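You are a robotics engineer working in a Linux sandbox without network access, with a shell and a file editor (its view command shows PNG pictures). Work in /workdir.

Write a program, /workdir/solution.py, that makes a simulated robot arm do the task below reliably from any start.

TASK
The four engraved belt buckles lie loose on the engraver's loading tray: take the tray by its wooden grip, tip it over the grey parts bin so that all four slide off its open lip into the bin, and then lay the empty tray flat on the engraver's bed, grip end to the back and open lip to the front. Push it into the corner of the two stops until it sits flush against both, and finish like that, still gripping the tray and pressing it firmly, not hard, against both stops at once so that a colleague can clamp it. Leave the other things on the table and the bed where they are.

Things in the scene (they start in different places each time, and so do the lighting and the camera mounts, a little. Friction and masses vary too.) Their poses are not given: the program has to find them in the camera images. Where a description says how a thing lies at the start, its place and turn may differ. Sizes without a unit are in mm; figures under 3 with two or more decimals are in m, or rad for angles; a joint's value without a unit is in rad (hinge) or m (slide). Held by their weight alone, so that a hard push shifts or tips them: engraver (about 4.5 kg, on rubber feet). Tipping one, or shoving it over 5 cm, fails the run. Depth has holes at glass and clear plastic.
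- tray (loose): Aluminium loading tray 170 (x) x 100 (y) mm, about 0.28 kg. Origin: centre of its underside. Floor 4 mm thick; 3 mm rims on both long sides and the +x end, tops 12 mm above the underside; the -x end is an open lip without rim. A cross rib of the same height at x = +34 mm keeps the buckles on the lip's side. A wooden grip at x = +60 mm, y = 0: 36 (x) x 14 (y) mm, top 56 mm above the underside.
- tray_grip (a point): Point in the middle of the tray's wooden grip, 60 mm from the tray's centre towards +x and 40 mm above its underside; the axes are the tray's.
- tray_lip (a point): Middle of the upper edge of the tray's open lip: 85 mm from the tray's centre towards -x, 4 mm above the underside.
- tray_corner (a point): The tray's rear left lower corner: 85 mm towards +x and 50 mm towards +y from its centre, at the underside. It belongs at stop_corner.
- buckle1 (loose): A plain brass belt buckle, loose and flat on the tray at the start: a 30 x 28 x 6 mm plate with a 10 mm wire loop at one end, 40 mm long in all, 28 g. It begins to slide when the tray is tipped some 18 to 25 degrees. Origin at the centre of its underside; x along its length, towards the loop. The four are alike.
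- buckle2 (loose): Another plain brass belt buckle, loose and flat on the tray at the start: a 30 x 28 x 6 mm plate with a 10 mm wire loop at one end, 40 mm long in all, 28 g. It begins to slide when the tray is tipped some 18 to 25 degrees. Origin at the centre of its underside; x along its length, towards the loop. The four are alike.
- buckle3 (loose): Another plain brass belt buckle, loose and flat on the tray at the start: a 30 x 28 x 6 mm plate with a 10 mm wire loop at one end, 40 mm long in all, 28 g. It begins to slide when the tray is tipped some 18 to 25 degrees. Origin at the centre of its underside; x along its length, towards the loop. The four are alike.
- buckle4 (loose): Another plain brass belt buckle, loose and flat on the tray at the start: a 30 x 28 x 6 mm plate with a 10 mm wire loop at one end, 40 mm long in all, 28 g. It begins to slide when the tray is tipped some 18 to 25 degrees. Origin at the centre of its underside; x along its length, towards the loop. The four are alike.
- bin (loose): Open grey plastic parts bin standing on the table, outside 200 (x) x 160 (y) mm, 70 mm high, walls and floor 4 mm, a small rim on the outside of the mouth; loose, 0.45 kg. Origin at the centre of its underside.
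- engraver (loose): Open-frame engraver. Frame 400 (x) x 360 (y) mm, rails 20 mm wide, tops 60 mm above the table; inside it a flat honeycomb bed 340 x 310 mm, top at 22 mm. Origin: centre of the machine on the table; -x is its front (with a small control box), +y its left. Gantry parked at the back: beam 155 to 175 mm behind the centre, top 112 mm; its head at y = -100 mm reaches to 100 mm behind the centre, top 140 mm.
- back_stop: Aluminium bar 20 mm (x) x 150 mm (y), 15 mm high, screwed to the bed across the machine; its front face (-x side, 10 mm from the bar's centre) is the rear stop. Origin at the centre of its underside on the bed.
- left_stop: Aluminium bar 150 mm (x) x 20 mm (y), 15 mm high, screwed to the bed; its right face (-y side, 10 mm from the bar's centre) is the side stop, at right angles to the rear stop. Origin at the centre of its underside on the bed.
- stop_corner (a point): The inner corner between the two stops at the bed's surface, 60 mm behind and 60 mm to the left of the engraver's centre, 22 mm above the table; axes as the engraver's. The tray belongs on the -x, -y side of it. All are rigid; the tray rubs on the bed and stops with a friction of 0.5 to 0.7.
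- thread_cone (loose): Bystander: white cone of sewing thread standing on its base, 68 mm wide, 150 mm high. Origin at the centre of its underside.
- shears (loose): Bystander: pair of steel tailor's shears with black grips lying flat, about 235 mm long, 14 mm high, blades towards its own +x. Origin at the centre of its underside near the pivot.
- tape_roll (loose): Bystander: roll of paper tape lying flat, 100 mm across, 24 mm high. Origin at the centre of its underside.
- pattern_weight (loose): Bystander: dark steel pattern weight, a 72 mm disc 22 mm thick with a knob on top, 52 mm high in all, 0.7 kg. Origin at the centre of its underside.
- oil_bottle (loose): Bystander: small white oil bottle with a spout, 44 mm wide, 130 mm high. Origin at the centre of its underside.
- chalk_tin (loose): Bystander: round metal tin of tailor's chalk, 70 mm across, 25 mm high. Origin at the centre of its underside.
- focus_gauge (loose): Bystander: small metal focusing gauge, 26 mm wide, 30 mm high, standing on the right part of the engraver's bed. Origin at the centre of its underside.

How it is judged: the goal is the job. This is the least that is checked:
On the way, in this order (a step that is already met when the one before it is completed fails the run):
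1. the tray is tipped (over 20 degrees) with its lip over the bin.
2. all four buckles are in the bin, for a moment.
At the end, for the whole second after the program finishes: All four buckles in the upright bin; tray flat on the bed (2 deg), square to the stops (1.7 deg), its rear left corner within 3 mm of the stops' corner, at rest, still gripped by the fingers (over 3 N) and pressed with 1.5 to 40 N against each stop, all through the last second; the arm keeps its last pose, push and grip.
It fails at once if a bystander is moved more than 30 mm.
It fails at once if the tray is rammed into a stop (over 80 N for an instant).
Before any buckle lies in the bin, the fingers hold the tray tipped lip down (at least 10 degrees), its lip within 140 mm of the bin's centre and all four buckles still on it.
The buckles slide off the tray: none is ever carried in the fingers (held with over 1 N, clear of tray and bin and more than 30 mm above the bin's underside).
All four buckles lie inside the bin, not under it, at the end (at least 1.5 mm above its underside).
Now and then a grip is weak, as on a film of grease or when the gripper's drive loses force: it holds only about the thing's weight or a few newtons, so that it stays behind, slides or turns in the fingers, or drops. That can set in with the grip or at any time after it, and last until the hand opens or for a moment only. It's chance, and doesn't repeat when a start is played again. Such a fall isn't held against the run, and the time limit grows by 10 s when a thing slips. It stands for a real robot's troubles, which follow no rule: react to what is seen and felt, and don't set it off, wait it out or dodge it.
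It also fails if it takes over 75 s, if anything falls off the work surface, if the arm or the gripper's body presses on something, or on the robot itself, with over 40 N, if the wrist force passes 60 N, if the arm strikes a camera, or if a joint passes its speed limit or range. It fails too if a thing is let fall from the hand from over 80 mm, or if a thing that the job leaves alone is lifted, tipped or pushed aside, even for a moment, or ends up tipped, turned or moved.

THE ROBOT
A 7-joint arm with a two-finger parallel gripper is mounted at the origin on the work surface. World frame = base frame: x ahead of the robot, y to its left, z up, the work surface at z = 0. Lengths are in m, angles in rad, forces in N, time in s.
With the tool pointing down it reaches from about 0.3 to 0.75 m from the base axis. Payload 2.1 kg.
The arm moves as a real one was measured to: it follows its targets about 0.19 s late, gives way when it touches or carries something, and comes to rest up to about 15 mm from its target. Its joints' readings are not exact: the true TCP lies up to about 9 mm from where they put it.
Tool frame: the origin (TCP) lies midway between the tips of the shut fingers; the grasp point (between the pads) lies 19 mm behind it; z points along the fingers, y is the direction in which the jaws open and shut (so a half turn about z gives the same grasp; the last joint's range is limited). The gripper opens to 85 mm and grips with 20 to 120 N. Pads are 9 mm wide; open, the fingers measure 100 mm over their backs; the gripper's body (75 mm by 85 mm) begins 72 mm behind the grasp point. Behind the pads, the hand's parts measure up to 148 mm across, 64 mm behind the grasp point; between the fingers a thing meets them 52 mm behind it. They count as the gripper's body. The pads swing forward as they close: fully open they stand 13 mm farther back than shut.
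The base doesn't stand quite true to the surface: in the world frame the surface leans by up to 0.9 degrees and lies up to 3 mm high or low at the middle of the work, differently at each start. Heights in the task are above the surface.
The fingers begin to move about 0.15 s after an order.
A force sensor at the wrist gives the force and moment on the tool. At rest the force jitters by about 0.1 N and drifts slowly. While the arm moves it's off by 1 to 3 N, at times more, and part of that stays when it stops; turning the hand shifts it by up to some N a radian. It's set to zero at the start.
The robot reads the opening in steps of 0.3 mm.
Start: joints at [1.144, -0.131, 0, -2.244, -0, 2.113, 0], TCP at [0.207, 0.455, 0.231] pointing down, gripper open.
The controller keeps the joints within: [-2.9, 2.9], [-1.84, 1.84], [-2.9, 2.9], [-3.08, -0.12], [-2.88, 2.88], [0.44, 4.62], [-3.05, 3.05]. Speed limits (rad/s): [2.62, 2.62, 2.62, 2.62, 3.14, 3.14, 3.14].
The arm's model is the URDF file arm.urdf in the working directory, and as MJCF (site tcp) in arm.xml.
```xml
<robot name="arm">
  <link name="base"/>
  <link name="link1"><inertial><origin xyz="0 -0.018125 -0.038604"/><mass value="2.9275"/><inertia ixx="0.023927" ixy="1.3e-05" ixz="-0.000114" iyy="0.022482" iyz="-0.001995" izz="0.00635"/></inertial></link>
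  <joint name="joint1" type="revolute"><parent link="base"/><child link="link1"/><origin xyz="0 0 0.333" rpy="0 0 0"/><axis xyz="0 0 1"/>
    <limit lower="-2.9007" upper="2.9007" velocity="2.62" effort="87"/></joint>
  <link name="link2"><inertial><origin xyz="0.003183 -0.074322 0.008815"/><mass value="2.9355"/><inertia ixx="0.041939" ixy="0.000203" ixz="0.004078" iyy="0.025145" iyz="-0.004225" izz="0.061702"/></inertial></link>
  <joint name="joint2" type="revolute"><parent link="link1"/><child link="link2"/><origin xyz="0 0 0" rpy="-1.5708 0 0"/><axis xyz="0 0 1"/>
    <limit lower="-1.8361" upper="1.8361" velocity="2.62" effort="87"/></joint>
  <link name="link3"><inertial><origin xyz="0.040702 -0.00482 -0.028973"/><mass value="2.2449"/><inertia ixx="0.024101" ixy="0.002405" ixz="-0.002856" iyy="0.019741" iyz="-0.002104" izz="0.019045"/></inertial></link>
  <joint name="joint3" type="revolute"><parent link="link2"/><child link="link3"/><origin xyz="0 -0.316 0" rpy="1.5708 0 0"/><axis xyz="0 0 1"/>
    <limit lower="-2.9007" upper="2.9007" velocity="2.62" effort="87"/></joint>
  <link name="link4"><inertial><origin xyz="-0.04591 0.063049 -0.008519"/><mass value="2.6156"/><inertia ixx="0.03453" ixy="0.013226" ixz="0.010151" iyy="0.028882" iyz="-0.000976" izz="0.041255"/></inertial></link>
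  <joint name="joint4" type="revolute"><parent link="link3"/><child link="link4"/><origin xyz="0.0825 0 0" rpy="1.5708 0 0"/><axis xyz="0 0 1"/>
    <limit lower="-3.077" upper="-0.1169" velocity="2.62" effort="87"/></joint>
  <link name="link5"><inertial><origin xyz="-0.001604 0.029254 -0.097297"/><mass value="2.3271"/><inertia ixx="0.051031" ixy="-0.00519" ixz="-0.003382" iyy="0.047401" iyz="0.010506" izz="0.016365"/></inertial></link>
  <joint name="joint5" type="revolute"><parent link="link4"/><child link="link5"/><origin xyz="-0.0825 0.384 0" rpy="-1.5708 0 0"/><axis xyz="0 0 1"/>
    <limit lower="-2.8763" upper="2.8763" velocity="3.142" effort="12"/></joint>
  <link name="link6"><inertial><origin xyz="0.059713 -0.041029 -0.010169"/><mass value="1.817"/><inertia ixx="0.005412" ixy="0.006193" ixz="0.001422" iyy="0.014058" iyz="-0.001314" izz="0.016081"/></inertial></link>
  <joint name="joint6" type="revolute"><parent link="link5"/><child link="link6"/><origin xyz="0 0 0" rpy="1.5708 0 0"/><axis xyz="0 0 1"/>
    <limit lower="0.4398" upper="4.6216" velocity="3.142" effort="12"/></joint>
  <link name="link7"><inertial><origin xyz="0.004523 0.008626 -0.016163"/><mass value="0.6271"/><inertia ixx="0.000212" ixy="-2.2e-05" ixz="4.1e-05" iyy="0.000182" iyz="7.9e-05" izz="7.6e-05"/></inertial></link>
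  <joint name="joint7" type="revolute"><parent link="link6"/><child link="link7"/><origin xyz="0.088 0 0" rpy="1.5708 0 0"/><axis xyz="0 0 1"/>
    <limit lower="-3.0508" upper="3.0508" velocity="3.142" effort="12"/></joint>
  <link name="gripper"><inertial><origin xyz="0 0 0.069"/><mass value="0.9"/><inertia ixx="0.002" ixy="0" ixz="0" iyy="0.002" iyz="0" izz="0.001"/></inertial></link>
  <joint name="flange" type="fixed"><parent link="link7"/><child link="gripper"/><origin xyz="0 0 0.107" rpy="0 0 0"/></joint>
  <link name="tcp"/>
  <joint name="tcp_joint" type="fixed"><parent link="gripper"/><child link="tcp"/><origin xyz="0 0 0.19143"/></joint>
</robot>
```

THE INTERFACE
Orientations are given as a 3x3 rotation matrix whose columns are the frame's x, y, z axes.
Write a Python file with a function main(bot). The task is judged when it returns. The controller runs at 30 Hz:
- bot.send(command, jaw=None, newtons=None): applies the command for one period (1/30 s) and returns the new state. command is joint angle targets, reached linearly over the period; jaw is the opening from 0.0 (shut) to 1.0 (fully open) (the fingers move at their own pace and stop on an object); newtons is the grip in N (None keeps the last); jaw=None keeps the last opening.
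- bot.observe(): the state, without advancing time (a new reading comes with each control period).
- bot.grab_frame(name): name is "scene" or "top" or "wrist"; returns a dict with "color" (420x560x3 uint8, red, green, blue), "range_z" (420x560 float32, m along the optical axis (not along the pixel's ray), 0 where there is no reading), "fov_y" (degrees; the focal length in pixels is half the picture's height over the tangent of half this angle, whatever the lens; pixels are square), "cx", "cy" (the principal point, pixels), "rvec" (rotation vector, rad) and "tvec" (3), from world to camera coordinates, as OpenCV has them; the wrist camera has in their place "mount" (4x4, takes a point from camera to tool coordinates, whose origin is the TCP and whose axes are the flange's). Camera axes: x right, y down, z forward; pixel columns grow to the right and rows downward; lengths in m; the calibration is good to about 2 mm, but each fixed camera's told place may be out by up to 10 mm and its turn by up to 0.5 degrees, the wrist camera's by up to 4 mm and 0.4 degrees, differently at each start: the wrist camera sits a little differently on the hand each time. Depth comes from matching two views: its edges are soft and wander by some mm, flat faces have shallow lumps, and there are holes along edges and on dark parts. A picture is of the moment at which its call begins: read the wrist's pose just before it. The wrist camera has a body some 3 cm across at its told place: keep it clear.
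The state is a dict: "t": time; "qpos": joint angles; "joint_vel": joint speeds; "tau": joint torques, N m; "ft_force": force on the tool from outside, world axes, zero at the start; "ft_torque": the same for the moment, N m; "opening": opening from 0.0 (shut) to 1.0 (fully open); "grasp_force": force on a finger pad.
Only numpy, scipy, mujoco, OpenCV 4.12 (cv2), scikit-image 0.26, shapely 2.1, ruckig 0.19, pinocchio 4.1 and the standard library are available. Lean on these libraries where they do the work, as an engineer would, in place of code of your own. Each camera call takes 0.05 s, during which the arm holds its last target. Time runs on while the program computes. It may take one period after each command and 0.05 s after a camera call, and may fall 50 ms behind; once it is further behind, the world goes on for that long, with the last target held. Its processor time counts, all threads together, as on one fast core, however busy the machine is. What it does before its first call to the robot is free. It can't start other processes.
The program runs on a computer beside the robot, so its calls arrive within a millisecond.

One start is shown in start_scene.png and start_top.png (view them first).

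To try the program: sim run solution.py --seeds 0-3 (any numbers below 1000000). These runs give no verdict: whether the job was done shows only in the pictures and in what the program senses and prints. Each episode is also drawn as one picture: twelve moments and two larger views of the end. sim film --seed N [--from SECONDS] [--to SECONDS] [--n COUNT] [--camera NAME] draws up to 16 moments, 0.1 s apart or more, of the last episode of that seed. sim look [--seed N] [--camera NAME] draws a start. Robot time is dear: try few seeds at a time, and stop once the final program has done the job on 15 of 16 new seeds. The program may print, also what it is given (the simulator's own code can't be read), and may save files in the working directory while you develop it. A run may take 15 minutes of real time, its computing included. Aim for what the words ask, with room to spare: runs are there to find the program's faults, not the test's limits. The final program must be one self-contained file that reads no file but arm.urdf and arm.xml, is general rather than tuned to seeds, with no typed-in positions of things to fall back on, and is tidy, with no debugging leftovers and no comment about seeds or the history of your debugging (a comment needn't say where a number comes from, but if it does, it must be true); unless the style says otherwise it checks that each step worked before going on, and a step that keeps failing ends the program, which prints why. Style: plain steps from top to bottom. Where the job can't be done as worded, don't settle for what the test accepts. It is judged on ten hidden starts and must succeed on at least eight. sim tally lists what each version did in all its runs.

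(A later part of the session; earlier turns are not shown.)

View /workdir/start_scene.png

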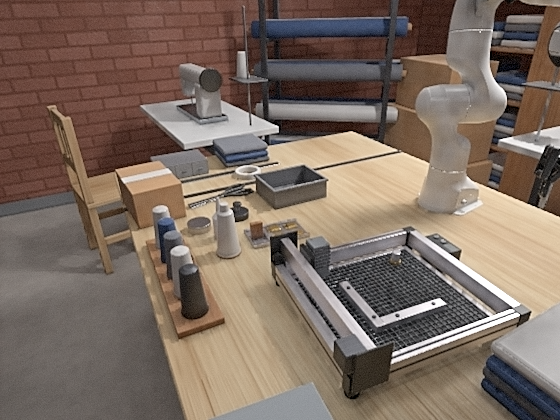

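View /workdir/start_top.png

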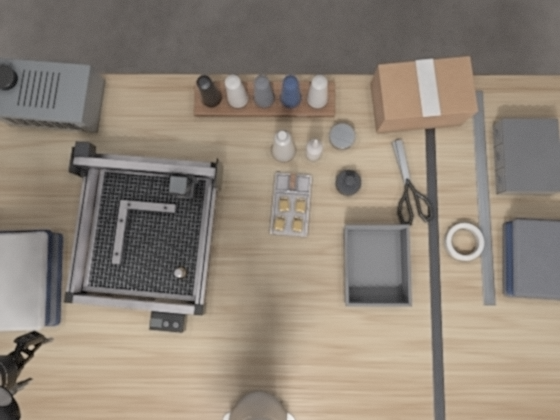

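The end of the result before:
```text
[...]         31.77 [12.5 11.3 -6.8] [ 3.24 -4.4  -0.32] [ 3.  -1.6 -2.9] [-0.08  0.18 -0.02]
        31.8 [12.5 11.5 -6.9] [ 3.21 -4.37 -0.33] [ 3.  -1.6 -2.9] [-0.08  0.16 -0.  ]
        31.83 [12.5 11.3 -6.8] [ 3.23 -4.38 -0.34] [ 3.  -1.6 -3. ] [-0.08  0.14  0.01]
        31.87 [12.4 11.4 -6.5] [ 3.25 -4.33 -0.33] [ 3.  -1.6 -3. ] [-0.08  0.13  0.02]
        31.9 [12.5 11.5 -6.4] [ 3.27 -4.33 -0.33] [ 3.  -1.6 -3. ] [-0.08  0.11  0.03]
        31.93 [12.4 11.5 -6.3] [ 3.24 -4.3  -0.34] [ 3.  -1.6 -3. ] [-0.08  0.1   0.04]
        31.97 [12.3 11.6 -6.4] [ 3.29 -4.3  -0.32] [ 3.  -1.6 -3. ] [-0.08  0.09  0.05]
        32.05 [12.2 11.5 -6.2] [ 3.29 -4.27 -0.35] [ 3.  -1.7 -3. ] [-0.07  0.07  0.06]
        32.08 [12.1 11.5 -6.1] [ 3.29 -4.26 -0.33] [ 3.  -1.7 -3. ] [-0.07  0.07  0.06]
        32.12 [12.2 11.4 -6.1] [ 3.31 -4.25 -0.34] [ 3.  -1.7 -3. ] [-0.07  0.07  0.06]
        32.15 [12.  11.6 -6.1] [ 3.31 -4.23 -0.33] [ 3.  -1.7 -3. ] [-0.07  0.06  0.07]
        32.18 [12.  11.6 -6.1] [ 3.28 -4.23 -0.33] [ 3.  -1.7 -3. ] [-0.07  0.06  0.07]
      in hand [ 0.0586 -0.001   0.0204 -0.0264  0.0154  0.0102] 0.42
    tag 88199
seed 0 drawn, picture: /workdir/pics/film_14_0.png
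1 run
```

View /workdir/pics/film_14_0.png

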